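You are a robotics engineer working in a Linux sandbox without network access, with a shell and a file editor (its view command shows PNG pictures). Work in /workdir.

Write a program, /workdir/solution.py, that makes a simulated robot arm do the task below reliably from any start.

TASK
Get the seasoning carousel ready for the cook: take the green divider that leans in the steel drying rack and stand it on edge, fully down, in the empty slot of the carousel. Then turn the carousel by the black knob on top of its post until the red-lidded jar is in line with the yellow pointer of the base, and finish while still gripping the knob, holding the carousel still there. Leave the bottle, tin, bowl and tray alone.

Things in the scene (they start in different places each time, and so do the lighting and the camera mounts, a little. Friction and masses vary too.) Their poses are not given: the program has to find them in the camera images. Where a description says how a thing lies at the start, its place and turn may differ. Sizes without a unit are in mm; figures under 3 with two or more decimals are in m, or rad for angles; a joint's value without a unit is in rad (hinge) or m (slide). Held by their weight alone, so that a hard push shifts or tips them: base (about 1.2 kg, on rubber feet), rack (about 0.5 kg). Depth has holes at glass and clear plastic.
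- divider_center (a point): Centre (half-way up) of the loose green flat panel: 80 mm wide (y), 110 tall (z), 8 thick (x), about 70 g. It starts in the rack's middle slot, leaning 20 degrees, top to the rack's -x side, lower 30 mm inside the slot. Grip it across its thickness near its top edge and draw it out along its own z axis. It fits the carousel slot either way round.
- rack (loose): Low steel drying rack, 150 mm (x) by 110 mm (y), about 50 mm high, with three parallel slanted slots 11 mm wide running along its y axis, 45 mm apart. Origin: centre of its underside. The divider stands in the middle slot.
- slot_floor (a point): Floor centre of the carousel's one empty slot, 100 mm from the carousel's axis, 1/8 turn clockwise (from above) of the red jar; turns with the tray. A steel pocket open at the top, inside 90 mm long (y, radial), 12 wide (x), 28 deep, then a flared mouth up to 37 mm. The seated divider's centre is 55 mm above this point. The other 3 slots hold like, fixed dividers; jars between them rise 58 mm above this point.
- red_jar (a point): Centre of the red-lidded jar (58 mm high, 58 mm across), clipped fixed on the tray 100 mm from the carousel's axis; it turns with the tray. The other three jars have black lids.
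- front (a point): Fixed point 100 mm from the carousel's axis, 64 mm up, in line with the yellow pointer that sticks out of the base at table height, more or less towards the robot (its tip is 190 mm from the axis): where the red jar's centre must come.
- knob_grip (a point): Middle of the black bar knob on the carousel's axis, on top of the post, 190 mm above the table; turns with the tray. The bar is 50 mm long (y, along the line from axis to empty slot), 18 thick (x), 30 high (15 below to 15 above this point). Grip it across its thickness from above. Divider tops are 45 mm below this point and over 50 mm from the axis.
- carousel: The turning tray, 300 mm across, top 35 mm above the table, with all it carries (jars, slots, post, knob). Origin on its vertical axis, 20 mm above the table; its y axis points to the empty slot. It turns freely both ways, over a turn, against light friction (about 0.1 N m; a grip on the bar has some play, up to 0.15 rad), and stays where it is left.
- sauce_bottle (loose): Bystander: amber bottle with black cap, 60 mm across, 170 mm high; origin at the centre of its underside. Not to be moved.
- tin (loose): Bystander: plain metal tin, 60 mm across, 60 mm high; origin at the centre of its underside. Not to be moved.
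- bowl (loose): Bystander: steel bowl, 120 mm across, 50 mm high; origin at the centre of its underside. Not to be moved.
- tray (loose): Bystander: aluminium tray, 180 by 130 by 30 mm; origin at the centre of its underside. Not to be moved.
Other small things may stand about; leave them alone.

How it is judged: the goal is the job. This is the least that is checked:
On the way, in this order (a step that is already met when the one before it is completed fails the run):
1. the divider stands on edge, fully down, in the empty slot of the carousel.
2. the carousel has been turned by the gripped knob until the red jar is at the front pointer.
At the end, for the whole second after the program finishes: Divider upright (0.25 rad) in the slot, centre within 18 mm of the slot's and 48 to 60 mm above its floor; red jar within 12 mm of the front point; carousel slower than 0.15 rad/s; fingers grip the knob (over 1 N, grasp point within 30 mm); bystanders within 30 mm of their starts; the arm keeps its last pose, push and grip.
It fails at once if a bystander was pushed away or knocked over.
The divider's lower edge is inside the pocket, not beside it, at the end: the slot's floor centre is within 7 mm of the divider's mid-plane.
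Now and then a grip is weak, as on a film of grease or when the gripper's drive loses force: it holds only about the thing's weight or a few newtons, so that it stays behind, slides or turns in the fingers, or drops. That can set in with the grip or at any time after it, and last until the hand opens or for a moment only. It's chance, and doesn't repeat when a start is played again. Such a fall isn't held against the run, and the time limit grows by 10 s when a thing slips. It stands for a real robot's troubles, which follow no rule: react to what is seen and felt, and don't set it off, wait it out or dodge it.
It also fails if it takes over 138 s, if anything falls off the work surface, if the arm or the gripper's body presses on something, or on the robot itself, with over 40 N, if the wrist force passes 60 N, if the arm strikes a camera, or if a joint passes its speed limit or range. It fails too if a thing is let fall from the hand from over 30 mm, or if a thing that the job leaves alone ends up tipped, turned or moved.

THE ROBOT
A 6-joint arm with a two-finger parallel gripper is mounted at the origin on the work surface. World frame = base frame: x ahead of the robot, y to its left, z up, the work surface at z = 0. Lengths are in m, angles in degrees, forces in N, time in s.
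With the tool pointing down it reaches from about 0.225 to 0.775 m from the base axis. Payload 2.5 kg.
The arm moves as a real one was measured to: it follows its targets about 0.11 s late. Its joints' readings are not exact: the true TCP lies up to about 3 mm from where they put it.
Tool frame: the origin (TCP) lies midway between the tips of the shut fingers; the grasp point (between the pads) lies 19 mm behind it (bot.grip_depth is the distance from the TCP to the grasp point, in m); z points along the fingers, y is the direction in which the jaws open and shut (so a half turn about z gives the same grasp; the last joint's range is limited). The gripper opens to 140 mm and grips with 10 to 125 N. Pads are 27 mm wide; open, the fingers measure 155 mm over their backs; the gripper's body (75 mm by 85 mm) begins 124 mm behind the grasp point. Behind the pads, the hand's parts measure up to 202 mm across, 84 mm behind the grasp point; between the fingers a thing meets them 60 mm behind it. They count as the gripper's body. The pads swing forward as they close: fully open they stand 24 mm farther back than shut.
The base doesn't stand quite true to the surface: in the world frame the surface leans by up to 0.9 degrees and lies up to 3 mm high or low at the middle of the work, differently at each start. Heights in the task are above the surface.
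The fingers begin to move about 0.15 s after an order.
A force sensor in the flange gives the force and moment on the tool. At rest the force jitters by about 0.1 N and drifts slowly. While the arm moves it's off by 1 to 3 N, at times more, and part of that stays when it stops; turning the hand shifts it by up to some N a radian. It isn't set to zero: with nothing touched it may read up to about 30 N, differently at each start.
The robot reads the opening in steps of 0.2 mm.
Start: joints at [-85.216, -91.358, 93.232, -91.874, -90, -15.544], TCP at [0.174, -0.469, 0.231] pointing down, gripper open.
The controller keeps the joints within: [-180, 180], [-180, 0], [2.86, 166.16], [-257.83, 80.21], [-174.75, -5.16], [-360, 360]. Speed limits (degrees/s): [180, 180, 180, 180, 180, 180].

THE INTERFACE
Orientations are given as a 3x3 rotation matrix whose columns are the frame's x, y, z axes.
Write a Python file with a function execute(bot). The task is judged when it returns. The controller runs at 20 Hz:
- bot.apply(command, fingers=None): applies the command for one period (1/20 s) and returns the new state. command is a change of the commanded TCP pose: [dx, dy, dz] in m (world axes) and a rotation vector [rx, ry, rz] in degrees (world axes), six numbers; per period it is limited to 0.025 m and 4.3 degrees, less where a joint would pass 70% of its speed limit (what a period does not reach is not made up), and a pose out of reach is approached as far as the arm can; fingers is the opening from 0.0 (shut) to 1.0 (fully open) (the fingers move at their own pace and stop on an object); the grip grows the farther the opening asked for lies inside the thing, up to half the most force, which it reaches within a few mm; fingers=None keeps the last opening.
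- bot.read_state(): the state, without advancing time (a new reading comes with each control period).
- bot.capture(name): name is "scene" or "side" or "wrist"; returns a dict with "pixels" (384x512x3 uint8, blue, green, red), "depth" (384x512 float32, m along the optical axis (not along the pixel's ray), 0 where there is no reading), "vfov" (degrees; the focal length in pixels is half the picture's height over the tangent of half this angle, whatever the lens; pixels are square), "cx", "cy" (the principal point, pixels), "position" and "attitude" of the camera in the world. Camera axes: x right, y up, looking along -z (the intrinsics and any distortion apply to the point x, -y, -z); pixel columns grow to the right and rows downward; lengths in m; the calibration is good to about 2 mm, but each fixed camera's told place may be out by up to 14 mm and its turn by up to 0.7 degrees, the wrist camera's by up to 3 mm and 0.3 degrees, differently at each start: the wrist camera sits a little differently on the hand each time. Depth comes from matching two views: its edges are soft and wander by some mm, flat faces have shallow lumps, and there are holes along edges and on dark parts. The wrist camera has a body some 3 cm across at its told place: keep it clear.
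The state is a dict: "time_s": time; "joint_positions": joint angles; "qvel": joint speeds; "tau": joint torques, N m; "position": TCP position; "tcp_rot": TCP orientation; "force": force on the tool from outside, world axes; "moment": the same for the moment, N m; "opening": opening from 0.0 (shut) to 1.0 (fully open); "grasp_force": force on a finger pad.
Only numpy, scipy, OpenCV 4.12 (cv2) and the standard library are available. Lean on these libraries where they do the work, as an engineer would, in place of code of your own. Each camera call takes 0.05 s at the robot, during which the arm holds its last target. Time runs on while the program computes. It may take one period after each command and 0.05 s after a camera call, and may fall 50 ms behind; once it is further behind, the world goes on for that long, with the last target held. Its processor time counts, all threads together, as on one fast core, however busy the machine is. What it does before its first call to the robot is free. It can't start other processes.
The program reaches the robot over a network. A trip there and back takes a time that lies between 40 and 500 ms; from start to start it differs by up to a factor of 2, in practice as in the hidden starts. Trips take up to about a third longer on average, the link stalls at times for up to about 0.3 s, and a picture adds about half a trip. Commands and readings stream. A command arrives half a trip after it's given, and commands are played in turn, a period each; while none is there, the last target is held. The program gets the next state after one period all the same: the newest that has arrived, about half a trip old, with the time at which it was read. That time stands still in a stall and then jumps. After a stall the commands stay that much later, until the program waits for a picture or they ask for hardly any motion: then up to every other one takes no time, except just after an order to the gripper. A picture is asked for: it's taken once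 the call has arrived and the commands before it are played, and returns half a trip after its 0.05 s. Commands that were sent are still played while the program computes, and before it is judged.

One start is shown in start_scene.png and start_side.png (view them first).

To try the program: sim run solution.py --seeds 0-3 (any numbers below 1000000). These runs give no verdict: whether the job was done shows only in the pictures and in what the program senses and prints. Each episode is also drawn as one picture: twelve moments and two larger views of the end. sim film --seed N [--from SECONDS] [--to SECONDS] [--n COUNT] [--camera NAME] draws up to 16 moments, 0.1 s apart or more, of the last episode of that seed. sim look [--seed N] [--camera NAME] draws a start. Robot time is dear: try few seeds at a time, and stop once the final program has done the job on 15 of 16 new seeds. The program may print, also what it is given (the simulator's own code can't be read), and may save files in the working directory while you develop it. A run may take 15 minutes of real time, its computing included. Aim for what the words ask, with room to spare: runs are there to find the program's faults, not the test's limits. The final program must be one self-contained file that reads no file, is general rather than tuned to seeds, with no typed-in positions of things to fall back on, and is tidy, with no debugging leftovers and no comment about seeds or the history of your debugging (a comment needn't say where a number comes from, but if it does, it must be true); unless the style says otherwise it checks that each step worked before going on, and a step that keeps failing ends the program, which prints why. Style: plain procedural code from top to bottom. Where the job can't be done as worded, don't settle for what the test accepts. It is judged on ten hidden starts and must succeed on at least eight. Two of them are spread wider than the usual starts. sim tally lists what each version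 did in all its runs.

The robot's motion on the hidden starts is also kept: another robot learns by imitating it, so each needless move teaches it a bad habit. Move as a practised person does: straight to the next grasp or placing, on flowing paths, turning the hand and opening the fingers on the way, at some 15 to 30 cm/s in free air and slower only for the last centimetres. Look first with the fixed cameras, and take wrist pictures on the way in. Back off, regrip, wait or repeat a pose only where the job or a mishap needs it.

View /workdir/start_scene.png

View /workdir/start_side.png

```bash
cd /workdir; ls -la; sim --help; sim run --help; sim look --help; sim film --help; nproc; python3 -V; python3 -c "import matplotlib; print(matplotlib.__version__)"
```

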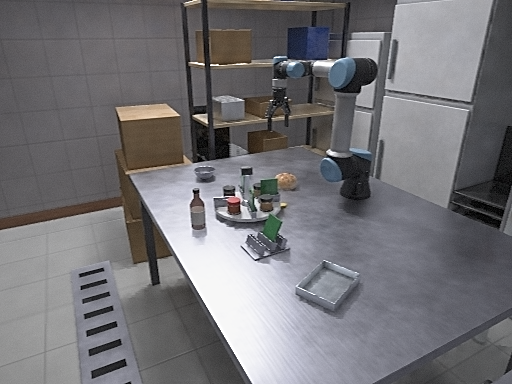

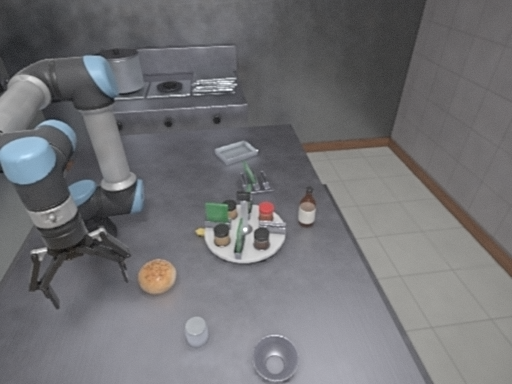

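```text
total 544
drwxr-xr-x  3 agent agent   4096 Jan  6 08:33 .
drwxr-xr-x 23 root  root    4096 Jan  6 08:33 ..
drwxr-xr-x  2 agent agent   4096 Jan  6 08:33 pics
-rw-r--r--  1 agent agent 290040 Jan  1  1970 start_scene.png
-rw-r--r--  1 agent agent 253005 Jan  1  1970 start_side.png
usage: sim [-h] {run,look,film,tally} ...

positional arguments:
  {run,look,film,tally}

options:
  -h, --help            show this help message and exit
usage: sim run [-h] [--seeds SEEDS] [--film] program

positional arguments:
  program

options:
  -h, --help     show this help message and exit
  --seeds SEEDS
  --film
usage: sim look [-h] [--seed SEED] [--camera CAMERA]

options:
  -h, --help       show this help message and exit
  --seed SEED
  --camera CAMERA
usage: sim film [-h] [--seed SEED] [--from START] [--to STOP] [--n N]
                [--camera CAMERA]

options:
  -h, --help       show this help message and exit
  --seed SEED
  --from START
  --to STOP
  --n N
  --camera CAMERA
4
Python 3.13.15
Traceback (most recent call last):
  File "<string>", line 1, in <module>
    import matplotlib; print(matplotlib.__version__)
    ^^^^^^^^^^^^^^^^^
ModuleNotFoundError: No module named 'matplotlib'
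```

```bash
cd /workdir; mkdir -p data; cat > grab.py <<'E'
import numpy as np, pickle, time, os
def execute(bot):
    d={'state':bot.read_state(),'gd':bot.grip_depth}
    for n in ('scene','side','wrist'):
        d[n]=bot.capture(n); print(n,bot.read_state()['time_s'],{k:v for k,v in d[n].items() if k not in('pixels','depth')})
    print(d['state'],d['gd'], [a for a in dir(bot) if a[0]!='_'])
    pickle.dump(d,open('data/g_%d.pkl'%time.time_ns(),'wb'))
E
sim run grab.py --seeds 0-7; ls -la data pics
```

```text
seed 0: ran (2.84 s)
  peaks (forces smoothed over 0.04 s; joint_speed as a share of its limit): {'wrist_N': 0.02, 'joint_speed': 0.0}
  printed:
    scene 0.35 {'vfov': 55.736221541423, 'cx': 252.99487320695005, 'cy': 190.44945005830837, 'position': array([1.21231013, 1.20580196, 0.74710307]), 'attitude': array([[-0.88401204, -0.18212456,  0.43052684],
           [ 0.46714934, -0.37797382,  0.79931676],
           [ 0.01715266,  0.90772597,  0.41921278]])}
    side 0.8417 {'vfov': 59.91248281112205, 'cx': 253.08139737176813, 'cy': 189.4999652567715, 'position': array([ 0.48565301, -0.98481874,  0.88559749]), 'attitude': array([[ 0.99354026,  0.08233254, -0.07809683],
           [-0.11184037,  0.59384769, -0.79676637],
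           [-0.01922218,  0.80035384,  0.59921969]])}
    wrist 1.3917 {'vfov': 71.9432574986046, 'cx': 259.6186195612195, 'cy': 191.54873416573727, 'position': array([ 0.21441715, -0.53839372,  0.45617199]), 'attitude': array([[-9.38087094e-01,  3.36509048e-01,  8.21843324e-02],
           [-3.46398789e-01, -9.10824748e-01, -2.24513156e-01],
           [-6.95184705e-04, -2.39081447e-01,  9.70999268e-01]])}
    {'time_s': 0.0, 'joint_positions': array([-85.21624205, -91.35812043,  93.23237997, -91.87378245,
           -90.00021046, -15.5454909 ]), 'qvel': array([ 0.02168675, -0.02605035, -0.05829538,  0.0115227 , -0.06171023,
            0.00690991]), 'tau': array([-1.07102629e-01, -2.21314704e+01, -2.37177410e+01, -2.69333950e+00,
           -4.17961868e-03,  1.58642931e-02]), 'position': array([ 0.17370469, -0.4688614 ,  0.23119296]), 'tcp_rot': array([[ 3.47414388e-01, -9.37711706e-01, -4.35482567e-06],
           [-9.37711706e-01, -3.47414388e-01,  7.99146059e-06],
           [-9.00661524e-06,  1.30722262e-06, -1.00000000e+00]]), 'force': array([  5.10052412,   9.27740401, -15.50610979]), 'moment': array([ 0.30543261, -0.02418453,  0.08664824]), 'grasp_force': 0.0, 'opening': 0.9995571428571428} 0.0188 ['PlanningError', 'apply', 'capture', 'grip_depth', 'read_state']
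seed 1: ran (2.85 s)
  peaks (forces smoothed over 0.04 s; joint_speed as a share of its limit): {'wrist_N': 0.03, 'joint_speed': 0.0}
  printed:
    scene 0.3333 {'vfov': 55.736221541423, 'cx': 252.99487320695005, 'cy': 190.44945005830837, 'position': array([1.20870653, 1.2356783 , 0.71870675]), 'attitude': array([[-0.89620022, -0.19055128,  0.4006437 ],
           [ 0.44355358, -0.36603248,  0.81809562],
           [-0.00924056,  0.91088442,  0.41255809]])}
    side 0.875 {'vfov': 59.91248281112205, 'cx': 253.08139737176813, 'cy': 189.4999652567715, 'position': array([ 0.5131644 , -0.98005655,  0.88977074]), 'attitude': array([[ 0.99661023,  0.06496242, -0.05047713],
           [-0.07936234,  0.59753567, -0.79790522],
           [-0.02167197,  0.79920649,  0.60066573]])}
    wrist 1.3833 {'vfov': 71.9432574986046, 'cx': 259.6186195612195, 'cy': 191.54873416573727, 'position': array([ 0.21441384, -0.53839459,  0.45617435]), 'attitude': array([[-9.38087128e-01,  3.36508955e-01,  8.21843243e-02],
           [-3.46398696e-01, -9.10824800e-01, -2.24513089e-01],
           [-6.95144181e-04, -2.39081382e-01,  9.70999284e-01]])}
    {'time_s': 0.0, 'joint_positions': array([-85.21624205, -91.35812043,  93.23169242, -91.87378245,
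           -90.00021046, -15.5441158 ]), 'qvel': array([ 0.002599  ,  0.013362  , -0.06229685,  0.01865139,  0.05544876,
            0.05187746]), 'tau': array([  0.32432041, -22.53154557, -23.67607918,  -2.67166329,
             0.06423052,   0.03699166]), 'position': array([ 0.17370505, -0.46886566,  0.23119886]), 'tcp_rot': array([[ 3.47391883e-01, -9.37720043e-01, -3.35408139e-06],
           [-9.37720043e-01, -3.47391883e-01, -3.96673789e-06],
           [ 2.55450898e-06,  4.52320189e-06, -1.00000000e+00]]), 'force': array([ 1.23629277, -9.21931057, -4.00857503]), 'moment': array([0.02541065, 0.0015139 , 0.01419363]), 'grasp_force': 0.0, 'opening': 0.9995571428571428} 0.0188 ['PlanningError', 'apply', 'capture', 'grip_depth', 'read_state']
seed 2: ran (3.28 s)
  peaks (forces smoothed over 0.04 s; joint_speed as a share of its limit): {'wrist_N': 0.02, 'joint_speed': 0.0}
  printed:
    scene 0.45 {'vfov': 55.736221541423, 'cx': 252.99487320695005, 'cy': 190.44945005830837, 'position': array([1.18014532, 1.23710504, 0.73493561]), 'attitude': array([[-0.90057968, -0.16116641,  0.40370983],
           [ 0.43411948, -0.38106786,  0.8162889 ],
           [ 0.02228249,  0.9103915 ,  0.41314745]])}
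    side 1.1 {'vfov': 59.91248281112205, 'cx': 253.08139737176813, 'cy': 189.4999652567715, 'position': array([ 0.48697824, -0.97423109,  0.88639863]), 'attitude': array([[ 0.99593709,  0.02774348, -0.0856715 ],
           [-0.08577696,  0.58190229, -0.80872247],
           [ 0.02741567,  0.81278535,  0.58191783]])}
    wrist 1.7583 {'vfov': 71.9432574986046, 'cx': 259.6186195612195, 'cy': 191.54873416573727, 'position': array([ 0.21440761, -0.53839522,  0.45617802]), 'attitude': array([[-9.38087062e-01,  3.36509138e-01,  8.21843322e-02],
           [-3.46398875e-01, -9.10824673e-01, -2.24513326e-01],
           [-6.95268200e-04, -2.39081607e-01,  9.70999229e-01]])}
    {'time_s': 0.0, 'joint_positions': array([-85.2155545 , -91.35812043,  93.23237997, -91.87378245,
           -90.00021046, -15.5441158 ]), 'qvel': array([-0.01209346, -0.01855301,  0.02860211,  0.00739073,  0.04352152,
           -0.0407937 ]), 'tau': array([-2.05930495e-01, -2.21399363e+01, -2.37235817e+01, -2.69748366e+00,
           -6.36023367e-03, -2.86515336e-02]), 'position': array([ 0.17371032, -0.46885931,  0.23119296]), 'tcp_rot': array([[ 3.47403135e-01, -9.37715875e-01, -4.35492157e-06],
           [-9.37715875e-01, -3.47403135e-01,  7.99140833e-06],
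           [-9.00658386e-06,  1.30743878e-06, -1.00000000e+00]]), 'force': array([ -0.38605387,  -3.20490441, -13.40669277]), 'moment': array([ 0.07617131, -0.20155925,  0.04687347]), 'grasp_force': 0.0, 'opening': 0.9995571428571428} 0.0188 ['PlanningError', 'apply', 'capture', 'grip_depth', 'read_state']
seed 3: ran (2.74 s)
  peaks (forces smoothed over 0.04 s; joint_speed as a share of its limit): {'wrist_N': 0.02, 'joint_speed': 0.0}
  printed:
    scene 0.325 {'vfov': 55.736221541423, 'cx': 252.99487320695005, 'cy': 190.44945005830837, 'position': array([1.19083582, 1.24313507, 0.73456101]), 'attitude': array([[-0.8983219 , -0.18729711,  0.39741359],
           [ 0.43899041, -0.3466978 ,  0.82890775],
           [-0.01746961,  0.91908673,  0.39366786]])}
    side 0.85 {'vfov': 59.91248281112205, 'cx': 253.08139737176813, 'cy': 189.4999652567715, 'position': array([ 0.4895007 , -0.96302949,  0.87988594]), 'attitude': array([[ 0.99703807,  0.02120512, -0.0739286 ],
           [-0.07166216,  0.60511747, -0.79290439],
           [ 0.02792186,  0.79585375,  0.60484476]])}
    wrist 1.3167 {'vfov': 71.9432574986046, 'cx': 259.6186195612195, 'cy': 191.54873416573727, 'position': array([ 0.21441395, -0.53839323,  0.45617326]), 'attitude': array([[-9.38087097e-01,  3.36509048e-01,  8.21843043e-02],
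           [-3.46398782e-01, -9.10824721e-01, -2.24513276e-01],
           [-6.95252851e-04, -2.39081550e-01,  9.70999242e-01]])}
    {'time_s': 0.0, 'joint_positions': array([-85.2155545 , -91.35812043,  93.23169242, -91.87378245,
           -89.99952291, -15.5441158 ]), 'qvel': array([-0.0297589 ,  0.02112726,  0.00801482,  0.00768249, -0.01525454,
           -0.02271624]), 'tau': array([-3.88574866e-01, -2.25005071e+01, -2.37128281e+01, -2.63943380e+00,
           -1.01691985e-02, -5.65350265e-03]), 'position': array([ 0.17371479, -0.46886323,  0.23119886]), 'tcp_rot': array([[ 3.47403135e-01, -9.37715875e-01,  8.60415268e-06],
           [-9.37715875e-01, -3.47403135e-01, -2.96589036e-06],
           [ 5.77027209e-06, -7.03789095e-06, -1.00000000e+00]]), 'force': array([4.49296391, 0.2386376 , 0.92098463]), 'moment': array([-0.00930138, -0.05776848,  0.04063522]), 'grasp_force': 0.0, 'opening': 0.9995571428571428} 0.0188 ['PlanningError', 'apply', 'capture', 'grip_depth', 'read_state']
seed 4: ran (3.23 s)
  peaks (forces smoothed over 0.04 s; joint_speed as a share of its limit): {'wrist_N': 0.02, 'joint_speed': 0.0}
  printed:
    scene 0.4667 {'vfov': 55.736221541423, 'cx': 252.99487320695005, 'cy': 190.44945005830837, 'position': array([1.23068176, 1.23641369, 0.71785885]), 'attitude': array([[-0.88404037, -0.14659469,  0.44382723],
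           [ 0.4663595 , -0.34028202,  0.81652738],
           [ 0.03132785,  0.92882622,  0.36918887]])}
    side 1.1083 {'vfov': 59.91248281112205, 'cx': 253.08139737176813, 'cy': 189.4999652567715, 'position': array([ 0.4861344 , -0.96970381,  0.89296773]), 'attitude': array([[ 0.99051212,  0.10485774, -0.08882899],
           [-0.13439632,  0.60415433, -0.78545221],
           [-0.02869433,  0.78993822,  0.61251468]])}
    wrist 1.7583 {'vfov': 71.9432574986046, 'cx': 259.6186195612195, 'cy': 191.54873416573727, 'position': array([ 0.2144148 , -0.53839511,  0.45617427]), 'attitude': array([[-9.38087099e-01,  3.36509031e-01,  8.21843459e-02],
           [-3.46398775e-01, -9.10824697e-01, -2.24513384e-01],
           [-6.95249530e-04, -2.39081666e-01,  9.70999214e-01]])}
    {'time_s': 0.0, 'joint_positions': array([-85.2155545 , -91.35812043,  93.23169242, -91.8730949 ,
           -90.00021046, -15.5441158 ]), 'qvel': array([-0.00951438,  0.00852596, -0.00664364, -0.03632591, -0.01923857,
            0.03046602]), 'tau': array([ 2.67608173e-01, -2.26892272e+01, -2.37002976e+01, -2.65883822e+00,
           -1.81227966e-02, -2.17935176e-02]), 'position': array([ 0.17371033, -0.46885947,  0.23119766]), 'tcp_rot': array([[ 3.47403135e-01, -9.37715875e-01, -4.35492157e-06],
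           [-9.37715875e-01, -3.47403135e-01,  7.99140833e-06],
           [-9.00658386e-06,  1.30743878e-06, -1.00000000e+00]]), 'force': array([-11.47309637,  -1.19310543,  -3.33621114]), 'moment': array([-0.05739552,  0.3159735 ,  0.09426627]), 'grasp_force': 0.0, 'opening': 0.9995571428571428} 0.0188 ['PlanningError', 'apply', 'capture', 'grip_depth', 'read_state']
seed 5: ran (3.21 s)
  peaks (forces smoothed over 0.04 s; joint_speed as a share of its limit): {'wrist_N': 0.04, 'joint_speed': 0.0}
  printed:
    scene 0.5083 {'vfov': 55.736221541423, 'cx': 252.99487320695005, 'cy': 190.44945005830837, 'position': array([1.22830864, 1.22876876, 0.74247796]), 'attitude': array([[-0.89538942, -0.16810851,  0.41233156],
           [ 0.44521626, -0.35413036,  0.82241971],
           [ 0.00776337,  0.91996262,  0.39192922]])}
    side 1.1417 {'vfov': 59.91248281112205, 'cx': 253.08139737176813, 'cy': 189.4999652567715, 'position': array([ 0.48792164, -0.99366395,  0.89689582]), 'attitude': array([[ 0.99653959,  0.05784232, -0.05969184],
           [-0.08225284,  0.58282114, -0.80842686],
           [-0.01197161,  0.8105392 ,  0.58556203]])}
    wrist 1.7167 {'vfov': 71.9432574986046, 'cx': 259.6186195612195, 'cy': 191.54873416573727, 'position': array([ 0.21440942, -0.53839449,  0.4561765 ]), 'attitude': array([[-9.38087116e-01,  3.36508983e-01,  8.21843525e-02],
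           [-3.46398730e-01, -9.10824763e-01, -2.24513186e-01],
           [-6.95160619e-04, -2.39081483e-01,  9.70999259e-01]])}
    {'time_s': 0.0, 'joint_positions': array([-85.2155545 , -91.35812043,  93.23169242, -91.87447   ,
           -90.00021046, -15.54480335]), 'qvel': array([ 0.00684518,  0.04916754, -0.06910552,  0.00804112, -0.02603784,
            0.0146385 ]), 'tau': array([-1.93030745e-01, -2.21270332e+01, -2.37785172e+01, -2.66835938e+00,
           -4.75695091e-02,  1.85519677e-02]), 'position': array([ 0.17371102, -0.46886769,  0.23120006]), 'tcp_rot': array([[ 3.47414388e-01, -9.37711706e-01, -2.35314601e-06],
           [-9.37711706e-01, -3.47414388e-01, -1.59249646e-05],
           [ 1.41155089e-05,  7.73913439e-06, -1.00000000e+00]]), 'force': array([  1.90424363, -10.83249738,  -2.19717323]), 'moment': array([-0.74469045, -0.06766105, -0.31870889]), 'grasp_force': 0.0, 'opening': 0.9995571428571428} 0.0188 ['PlanningError', 'apply', 'capture', 'grip_depth', 'read_state']
seed 6: ran (3.54 s)
  peaks (forces smoothed over 0.04 s; joint_speed as a share of its limit): {'wrist_N': 0.03, 'joint_speed': 0.0}
  printed:
    scene 0.4583 {'vfov': 55.736221541423, 'cx': 252.99487320695005, 'cy': 190.44945005830837, 'position': array([1.22394947, 1.24476995, 0.73736933]), 'attitude': array([[-0.89207256, -0.16563098,  0.42044372],
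           [ 0.45136583, -0.37148164,  0.81133857],
           [ 0.02180432,  0.91354681,  0.40614874]])}
    side 1.3833 {'vfov': 59.91248281112205, 'cx': 253.08139737176813, 'cy': 189.4999652567715, 'position': array([ 0.49312619, -0.94847032,  0.88508455]), 'attitude': array([[ 0.99437221,  0.06673911, -0.08227879],
           [-0.10586829,  0.59681499, -0.79536392],
           [-0.00397666,  0.7995985 ,  0.6005218 ]])}
    wrist 2.0167 {'vfov': 71.9432574986046, 'cx': 259.6186195612195, 'cy': 191.54873416573727, 'position': array([ 0.21441413, -0.53839393,  0.45617371]), 'attitude': array([[-9.38087042e-01,  3.36509205e-01,  8.21842846e-02],
           [-3.46398929e-01, -9.10824675e-01, -2.24513236e-01],
           [-6.95296071e-04, -2.39081505e-01,  9.70999254e-01]])}
    {'time_s': 0.0, 'joint_positions': array([-85.21624205, -91.35812043,  93.23169242, -91.87378245,
           -90.00089801, -15.5441158 ]), 'qvel': array([-0.01955846,  0.04002354,  0.01359396, -0.03890526, -0.00184048,
            0.01663177]), 'tau': array([ 1.99320857e-01, -2.24621202e+01, -2.37084907e+01, -2.63189648e+00,
            5.81309166e-02,  1.76972691e-02]), 'position': array([ 0.17370094, -0.46886601,  0.23119886]), 'tcp_rot': array([[ 3.47391883e-01, -9.37720043e-01, -1.53122799e-05],
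           [-9.37720043e-01, -3.47391883e-01, -4.96748217e-06],
           [-6.61254135e-07,  1.60842947e-05, -1.00000000e+00]]), 'force': array([-4.62568531, 12.51278567,  1.34942963]), 'moment': array([ 0.38565988,  0.17741595, -0.3676884 ]), 'grasp_force': 0.0, 'opening': 0.9995571428571428} 0.0188 ['PlanningError', 'apply', 'capture', 'grip_depth', 'read_state']
seed 7: ran (3.33 s)
  peaks (forces smoothed over 0.04 s; joint_speed as a share of its limit): {'wrist_N': 0.02, 'joint_speed': 0.0}
  printed:
    scene 0.4917 {'vfov': 55.736221541423, 'cx': 252.99487320695005, 'cy': 190.44945005830837, 'position': array([1.18010206, 1.21634026, 0.7250164 ]), 'attitude': array([[-0.88948589, -0.20285915,  0.40946674],
           [ 0.45657834, -0.35779561,  0.81456646],
           [-0.01873686,  0.91149902,  0.41087524]])}
    side 1.1917 {'vfov': 59.91248281112205, 'cx': 253.08139737176813, 'cy': 189.4999652567715, 'position': array([ 0.46988674, -0.98963366,  0.87832906]), 'attitude': array([[ 0.99389691,  0.07945739, -0.07652094],
           [-0.10869475,  0.58701779, -0.80224408],
           [-0.01882507,  0.80566534,  0.59207177]])}
    wrist 1.8083 {'vfov': 71.9432574986046, 'cx': 259.6186195612195, 'cy': 191.54873416573727, 'position': array([ 0.21441218, -0.53839444,  0.45617503]), 'attitude': array([[-9.38087237e-01,  3.36508672e-01,  8.21842373e-02],
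           [-3.46398400e-01, -9.10824847e-01, -2.24513353e-01],
           [-6.95244759e-04, -2.39081599e-01,  9.70999230e-01]])}
    {'time_s': 0.0, 'joint_positions': array([-85.21624205, -91.35812043,  93.23169242, -91.87447   ,
           -90.00021046, -15.54480335]), 'qvel': array([-0.0442767 ,  0.0207177 , -0.00608241, -0.00614409,  0.03165115,
           -0.02327344]), 'tau': array([ -0.33795156, -22.06797372, -23.76166914,  -2.60993996,
            -0.04524451,  -0.05521034]), 'position': array([ 0.17370539, -0.46886978,  0.23120006]), 'tcp_rot': array([[ 3.47403135e-01, -9.37715875e-01, -2.35333711e-06],
           [-9.37715875e-01, -3.47403135e-01, -1.59249364e-05],
           [ 1.41155089e-05,  7.73913439e-06, -1.00000000e+00]]), 'force': array([ 2.66265033, -8.7566292 ,  0.90709127]), 'moment': array([-0.20119174, -0.07365481, -0.08981563]), 'grasp_force': 0.0, 'opening': 0.9995571428571428} 0.0188 ['PlanningError', 'apply', 'capture', 'grip_depth', 'read_state']
8 run
data:
total 32296
drwxr-xr-x 2 agent agent    4096 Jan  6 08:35 .
drwxr-xr-x 4 agent agent    4096 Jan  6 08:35 ..
-rw-r--r-- 1 agent agent 4130571 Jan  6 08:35 g_1799224513182536427.pkl
-rw-r--r-- 1 agent agent 4130571 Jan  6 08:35 g_1799224513259301842.pkl
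-rw-r--r-- 1 agent agent 4130571 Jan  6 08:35 g_1799224513281238261.pkl
-rw-r--r-- 1 agent agent 4130571 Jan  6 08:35 g_1799224513414557423.pkl
-rw-r--r-- 1 agent agent 4130571 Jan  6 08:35 g_1799224518527153528.pkl
-rw-r--r-- 1 agent agent 4130571 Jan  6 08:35 g_1799224518590999494.pkl
-rw-r--r-- 1 agent agent 4130571 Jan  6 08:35 g_1799224518621382482.pkl
-rw-r--r-- 1 agent agent 4130571 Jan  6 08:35 g_1799224519099373394.pkl

pics:
total 8
drwxr-xr-x 2 agent agent 4096 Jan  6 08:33 .
drwxr-xr-x 4 agent agent 4096 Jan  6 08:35 ..
```

```bash
cd /workdir; cat > util.py <<'E'
import numpy as np, pickle, glob, cv2
def load():
    xs={0:1.21231,1:1.20870,2:1.18014,3:1.19083,4:1.23068,5:1.22830,6:1.22394,7:1.18010}
    out={}
    for f in glob.glob('data/g_*.pkl'):
        d=pickle.load(open(f,'rb'))
        s=min(xs,key=lambda k:abs(xs[k]+5e-6-d['scene']['position'][0])); out[s]=d
    return out
def cloud(im):
    h,w=im['depth'].shape; f=h/2/np.tan(np.radians(im['vfov'])/2)
    v,u=np.mgrid[:h,:w]; z=im['depth']
    P=np.stack([(u-im['cx'])/f*z,-(v-im['cy'])/f*z,-z],-1)
    return P@im['attitude'].T+im['position']
def top(im,x0=.1,x1=.9,y0=-.5,y1=.6,res=.002,r=1):
    P=cloud(im); ok=(im['depth']>0)&(P[...,2]>-.03)&(P[...,2]<.25)
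    p=P[ok];c=im['pixels'][ok];o=np.argsort(p[:,2]);p=p[o];c=c[o]
    H=int((x1-x0)/res);W=int((y1-y0)/res)
    a=np.zeros((H,W,3),np.uint8);b=a.copy()
    col=cv2.applyColorMap(np.clip((p[:,2]+.02)/.24*255,0,255).astype(np.uint8)[:,None],cv2.COLORMAP_TURBO)[:,0]
    i=((x1-p[:,0])/res).astype(int);j=((y1-p[:,1])/res).astype(int)
    k=(i>=r)&(i<H-r)&(j>=r)&(j<W-r);i=i[k];j=j[k]
    for di in range(r+1):
      for dj in range(r+1):
        a[i+di-0,j+dj]=c[k];b[i+di,j+dj]=col[k]
    return a,b
E
cat > v.py <<'E'
from util import *
D=load();print(sorted(D))
cv2.imwrite('pics/a.png',np.vstack([np.hstack([cv2.resize(D[s]['side']['pixels'][100:330,130:400],None,fx=1.8,fy=1.8,interpolation=cv2.INTER_CUBIC) for s in r]) for r in ([0,1,2,3],[4,5,6,7])]))
cv2.imwrite('pics/b.png',np.vstack([np.hstack([cv2.resize(D[s]['scene']['pixels'][130:330,130:400],None,fx=1.8,fy=1.8,interpolation=cv2.INTER_CUBIC) for s in r]) for r in ([0,1,2,3],[4,5,6,7])]))
cv2.imwrite('pics/c.png',np.vstack([np.hstack([*top(D[0][n]),cv2.resize(D[0]['wrist']['pixels'],(533,400))]) for n in('side','scene')]))
d=D[0];R=d['state']['tcp_rot'];print(R.T@(d['wrist']['position']-d['state']['position']),R.T@d['wrist']['attitude'])
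E
python3 v.py
```

View /workdir/pics/a.png

View /workdir/pics/b.png

View /workdir/pics/c.png

```text
[0, 1, 2, 3, 4, 5, 6, 7]
[ 0.07934334 -0.01401972 -0.22497976] [[-1.08274821e-03  9.71001267e-01  2.39071889e-01]
 [ 9.99999171e-01  8.84836075e-04  9.35159553e-04]
 [ 6.96501679e-04  2.39072703e-01 -9.71001420e-01]]
```

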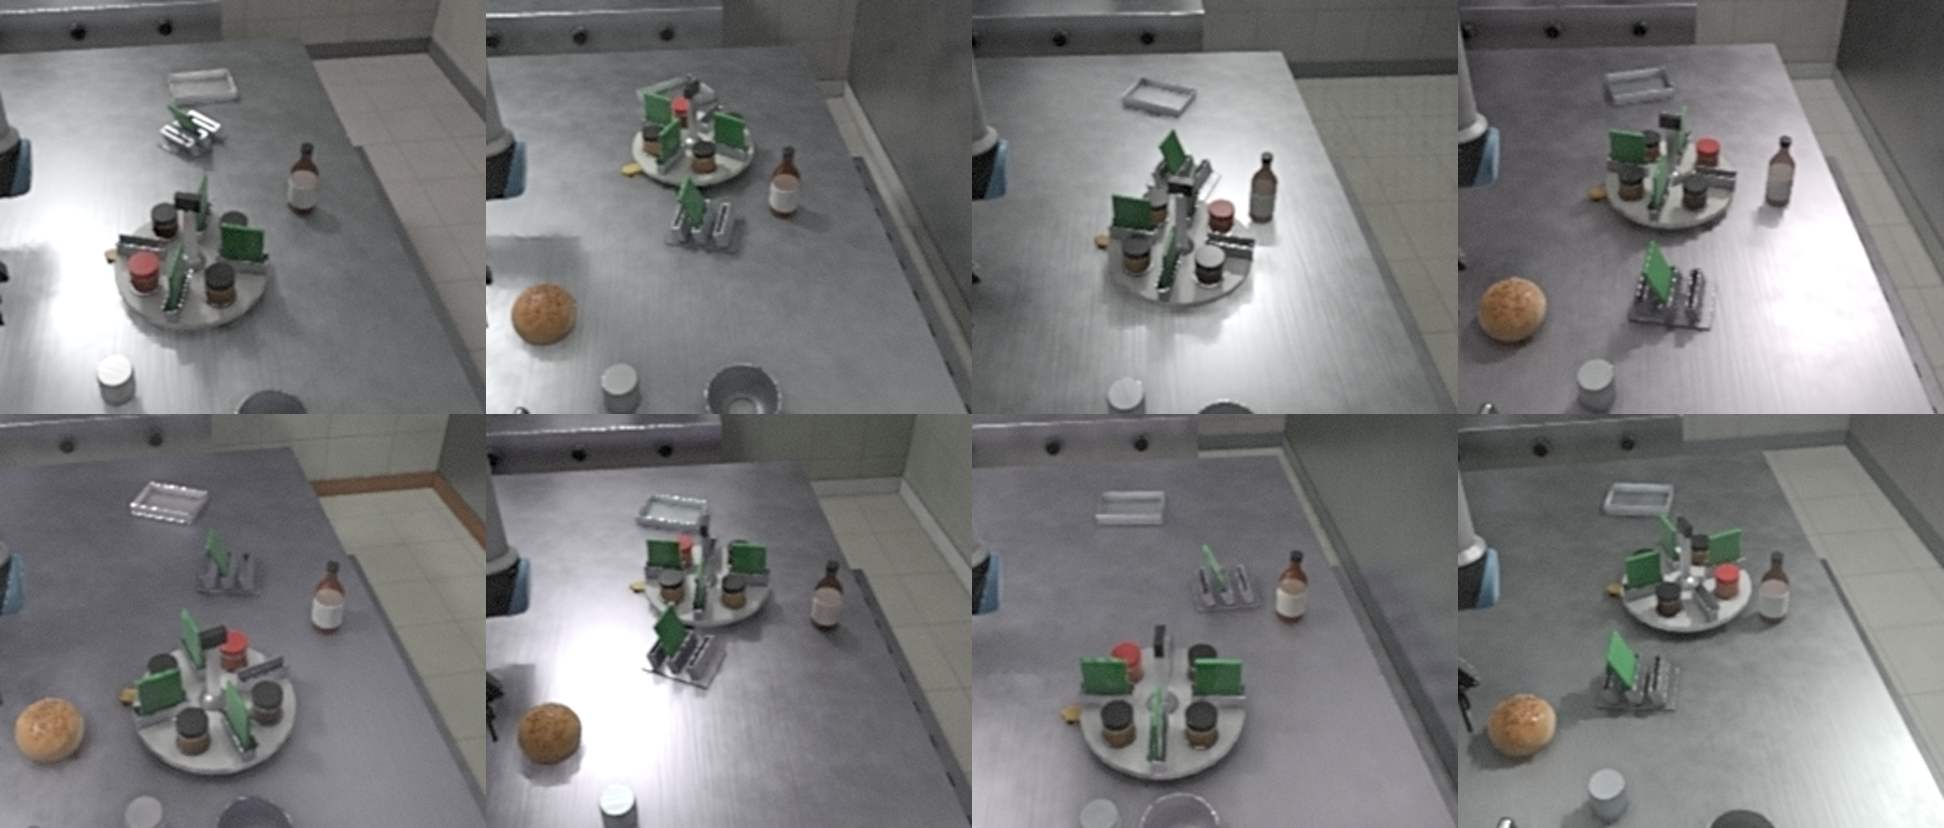

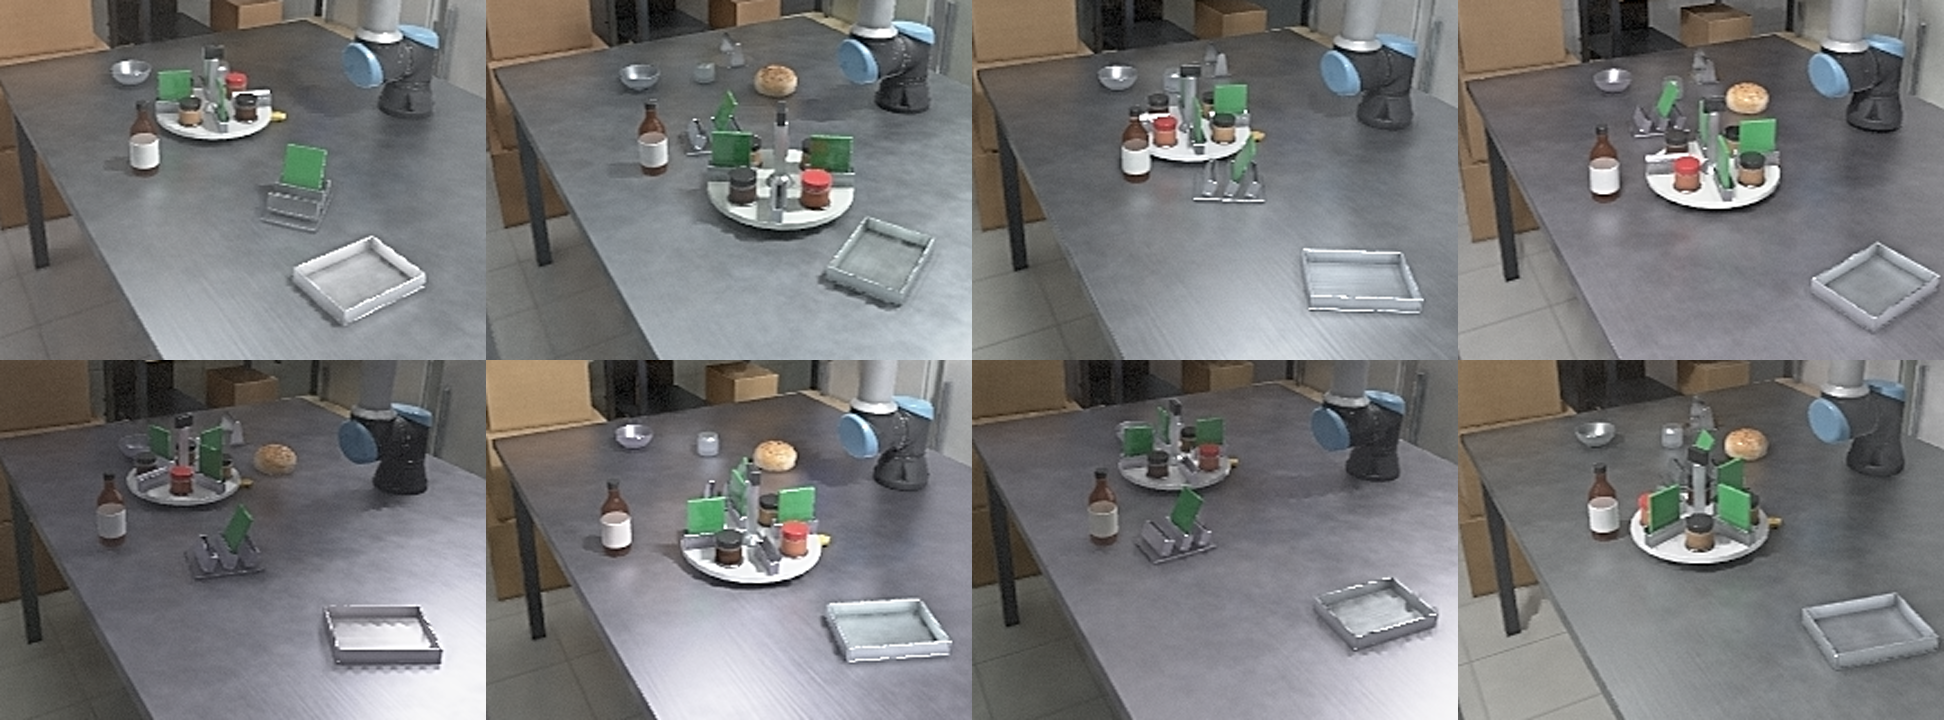

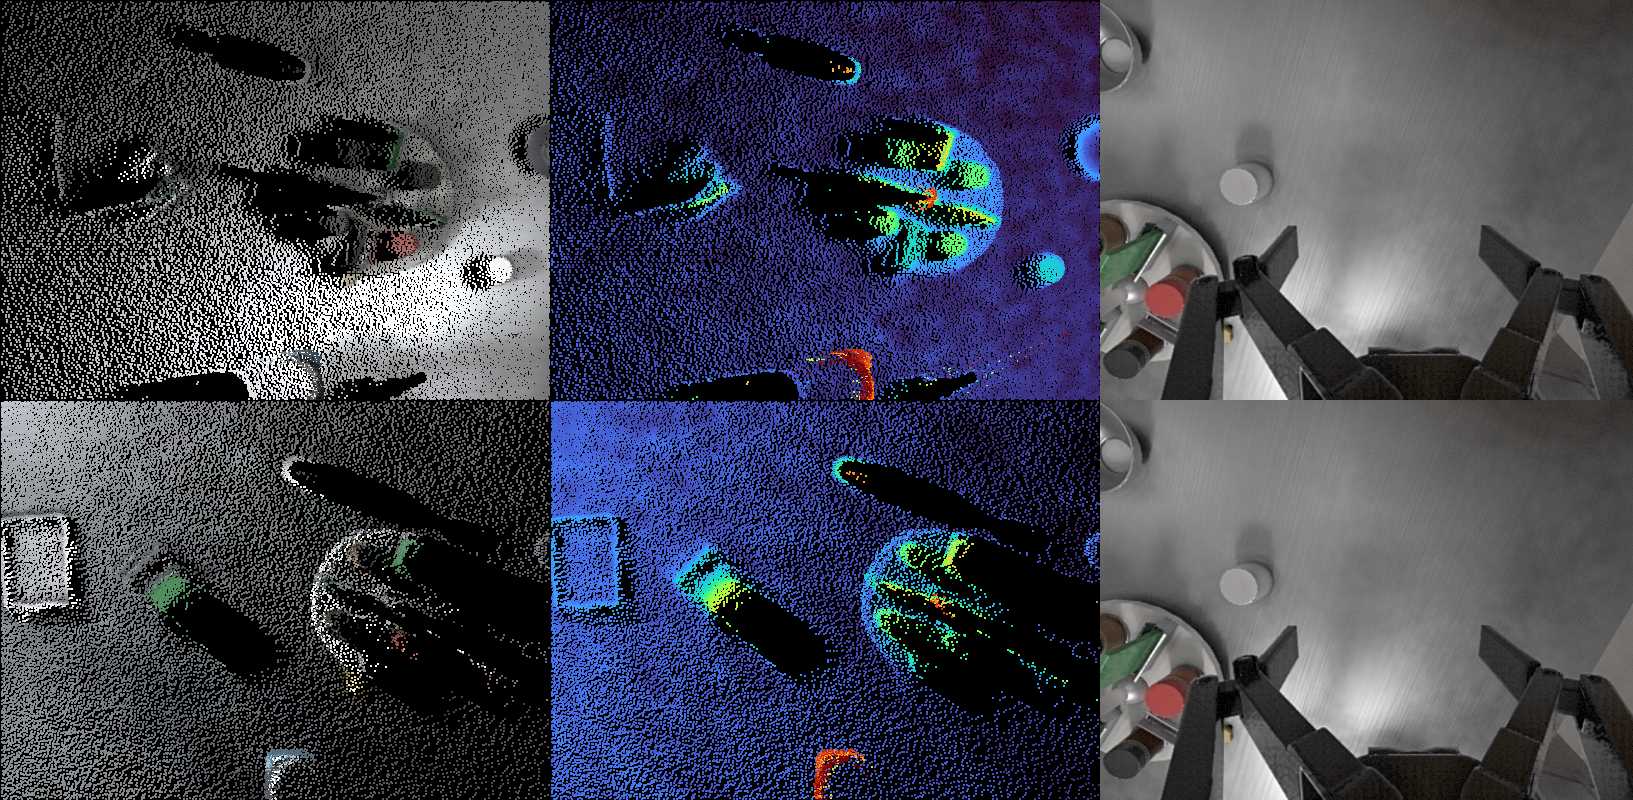

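```bash
cd /workdir; cat > v.py <<'E'
from util import *
D=load()
def plane(P,ok):
    p=P[ok&(abs(P[...,2])<.05)&(P[...,0]>.2)&(P[...,0]<.85)&(abs(P[...,1])<.55)][::5]
    A=np.c_[p[:,:2],np.ones(len(p))];k=np.ones(len(p),bool)
    for t in(.02,.01,.006,.006):
        c=np.linalg.lstsq(A[k],p[k,2],rcond=None)[0];k=abs(A@c-p[:,2])<t
    return c,(A@c-p[:,2])[k].std()
rows=[]
for s in range(8):
  row=[]
  for n in('side','scene'):
    im=D[s][n];P=cloud(im);ok=im['depth']>0;c,sd=plane(P,ok)
    h=P[...,2]-P[...,:2]@c[:2]-c[2]
    hsv=cv2.cvtColor(im['pixels'],cv2.COLOR_BGR2HSV).astype(int);H,S,V=hsv.transpose(2,0,1)
    g=(H>45)&(H<85)&(S>70)&(V>30);r=((H<6)|(H>170))&(S>90)&(V>60);y=(H>14)&(H<35)&(S>90)&(V>60)
    print(s,n,c.round(4),round(sd,4),[(m.sum(),(m&ok).sum()) for m in (g,r,y)])
    a=np.zeros((230,330,3),np.uint8)
    for m,col in((ok&(h<.012)&(h>-.02),(60,60,60)),(ok&(h>.02)&(h<.05),(160,160,160)),(ok&(h>.05)&(h<.25),(200,100,0)),(ok&(h>.16)&(h<.22),(255,0,255)),(g&ok,(0,255,0)),(r&ok,(0,0,255)),(y&ok,(0,255,255))):
        p=P[m];i=((.9-p[:,0])/.003).astype(int);j=((.5-p[:,1])/.003).astype(int);k=(i>=0)&(i<230)&(j>=0)&(j<330);a[i[k],j[k]]=col
    row.append(a)
  rows.append(np.hstack(row))
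cv2.imwrite('pics/a.png',cv2.resize(np.vstack([np.hstack(rows[i:i+2]) for i in(0,2,4,6)]),None,fx=1.4,fy=1.4,interpolation=cv2.INTER_NEAREST))
E
python3 v.py
```

View /workdir/pics/a.png

```text
0 side [-0.0109  0.013  -0.003 ] 0.0025 [(np.int64(348), np.int64(332)), (np.int64(168), np.int64(155)), (np.int64(0), np.int64(0))]
0 scene [-0.0064  0.0166  0.0049] 0.0028 [(np.int64(655), np.int64(611)), (np.int64(77), np.int64(43)), (np.int64(1102), np.int64(1080))]
1 side [-0.0197 -0.0022 -0.0005] 0.0026 [(np.int64(584), np.int64(559)), (np.int64(54), np.int64(41)), (np.int64(261), np.int64(261))]
1 scene [-0.0111  0.0031 -0.0086] 0.0028 [(np.int64(775), np.int64(740)), (np.int64(154), np.int64(139)), (np.int64(1989), np.int64(1896))]
2 side [ 0.0115  0.0138 -0.0065] 0.0026 [(np.int64(446), np.int64(443)), (np.int64(21), np.int64(13)), (np.int64(7), np.int64(7))]
2 scene [ 0.001   0.0207 -0.0168] 0.0028 [(np.int64(272), np.int64(245)), (np.int64(91), np.int64(80)), (np.int64(2225), np.int64(2052))]
3 side [ 0.0167 -0.0066 -0.0295] 0.0026 [(np.int64(481), np.int64(460)), (np.int64(104), np.int64(83)), (np.int64(76), np.int64(76))]
3 scene [ 0.0177  0.0014 -0.0125] 0.0027 [(np.int64(463), np.int64(392)), (np.int64(138), np.int64(127)), (np.int64(607), np.int64(489))]
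4 side [-0.0149  0.0022  0.0108] 0.0026 [(np.int64(159), np.int64(158)), (np.int64(153), np.int64(143)), (np.int64(132), np.int64(131))]
4 scene [-0.0171 -0.0054  0.0273] 0.0027 [(np.int64(257), np.int64(214)), (np.int64(76), np.int64(70)), (np.int64(694), np.int64(608))]
5 side [0.0034 0.0194 0.0085] 0.0025 [(np.int64(672), np.int64(664)), (np.int64(34), np.int64(31)), (np.int64(199), np.int64(199))]
5 scene [-0.005   0.008   0.0157] 0.0027 [(np.int64(681), np.int64(629)), (np.int64(122), np.int64(110)), (np.int64(4323), np.int64(3886))]
6 side [-0.0018  0.0016  0.0116] 0.0024 [(np.int64(723), np.int64(705)), (np.int64(131), np.int64(120)), (np.int64(52), np.int64(52))]
6 scene [-0.0072  0.006   0.0089] 0.0028 [(np.int64(506), np.int64(484)), (np.int64(53), np.int64(52)), (np.int64(2668), np.int64(2538))]
7 side [0.0049 0.0139 0.0001] 0.0026 [(np.int64(705), np.int64(680)), (np.int64(128), np.int64(116)), (np.int64(346), np.int64(342))]
7 scene [-0.0021  0.0162 -0.0032] 0.0027 [(np.int64(863), np.int64(730)), (np.int64(25), np.int64(19)), (np.int64(2739), np.int64(2704))]
```

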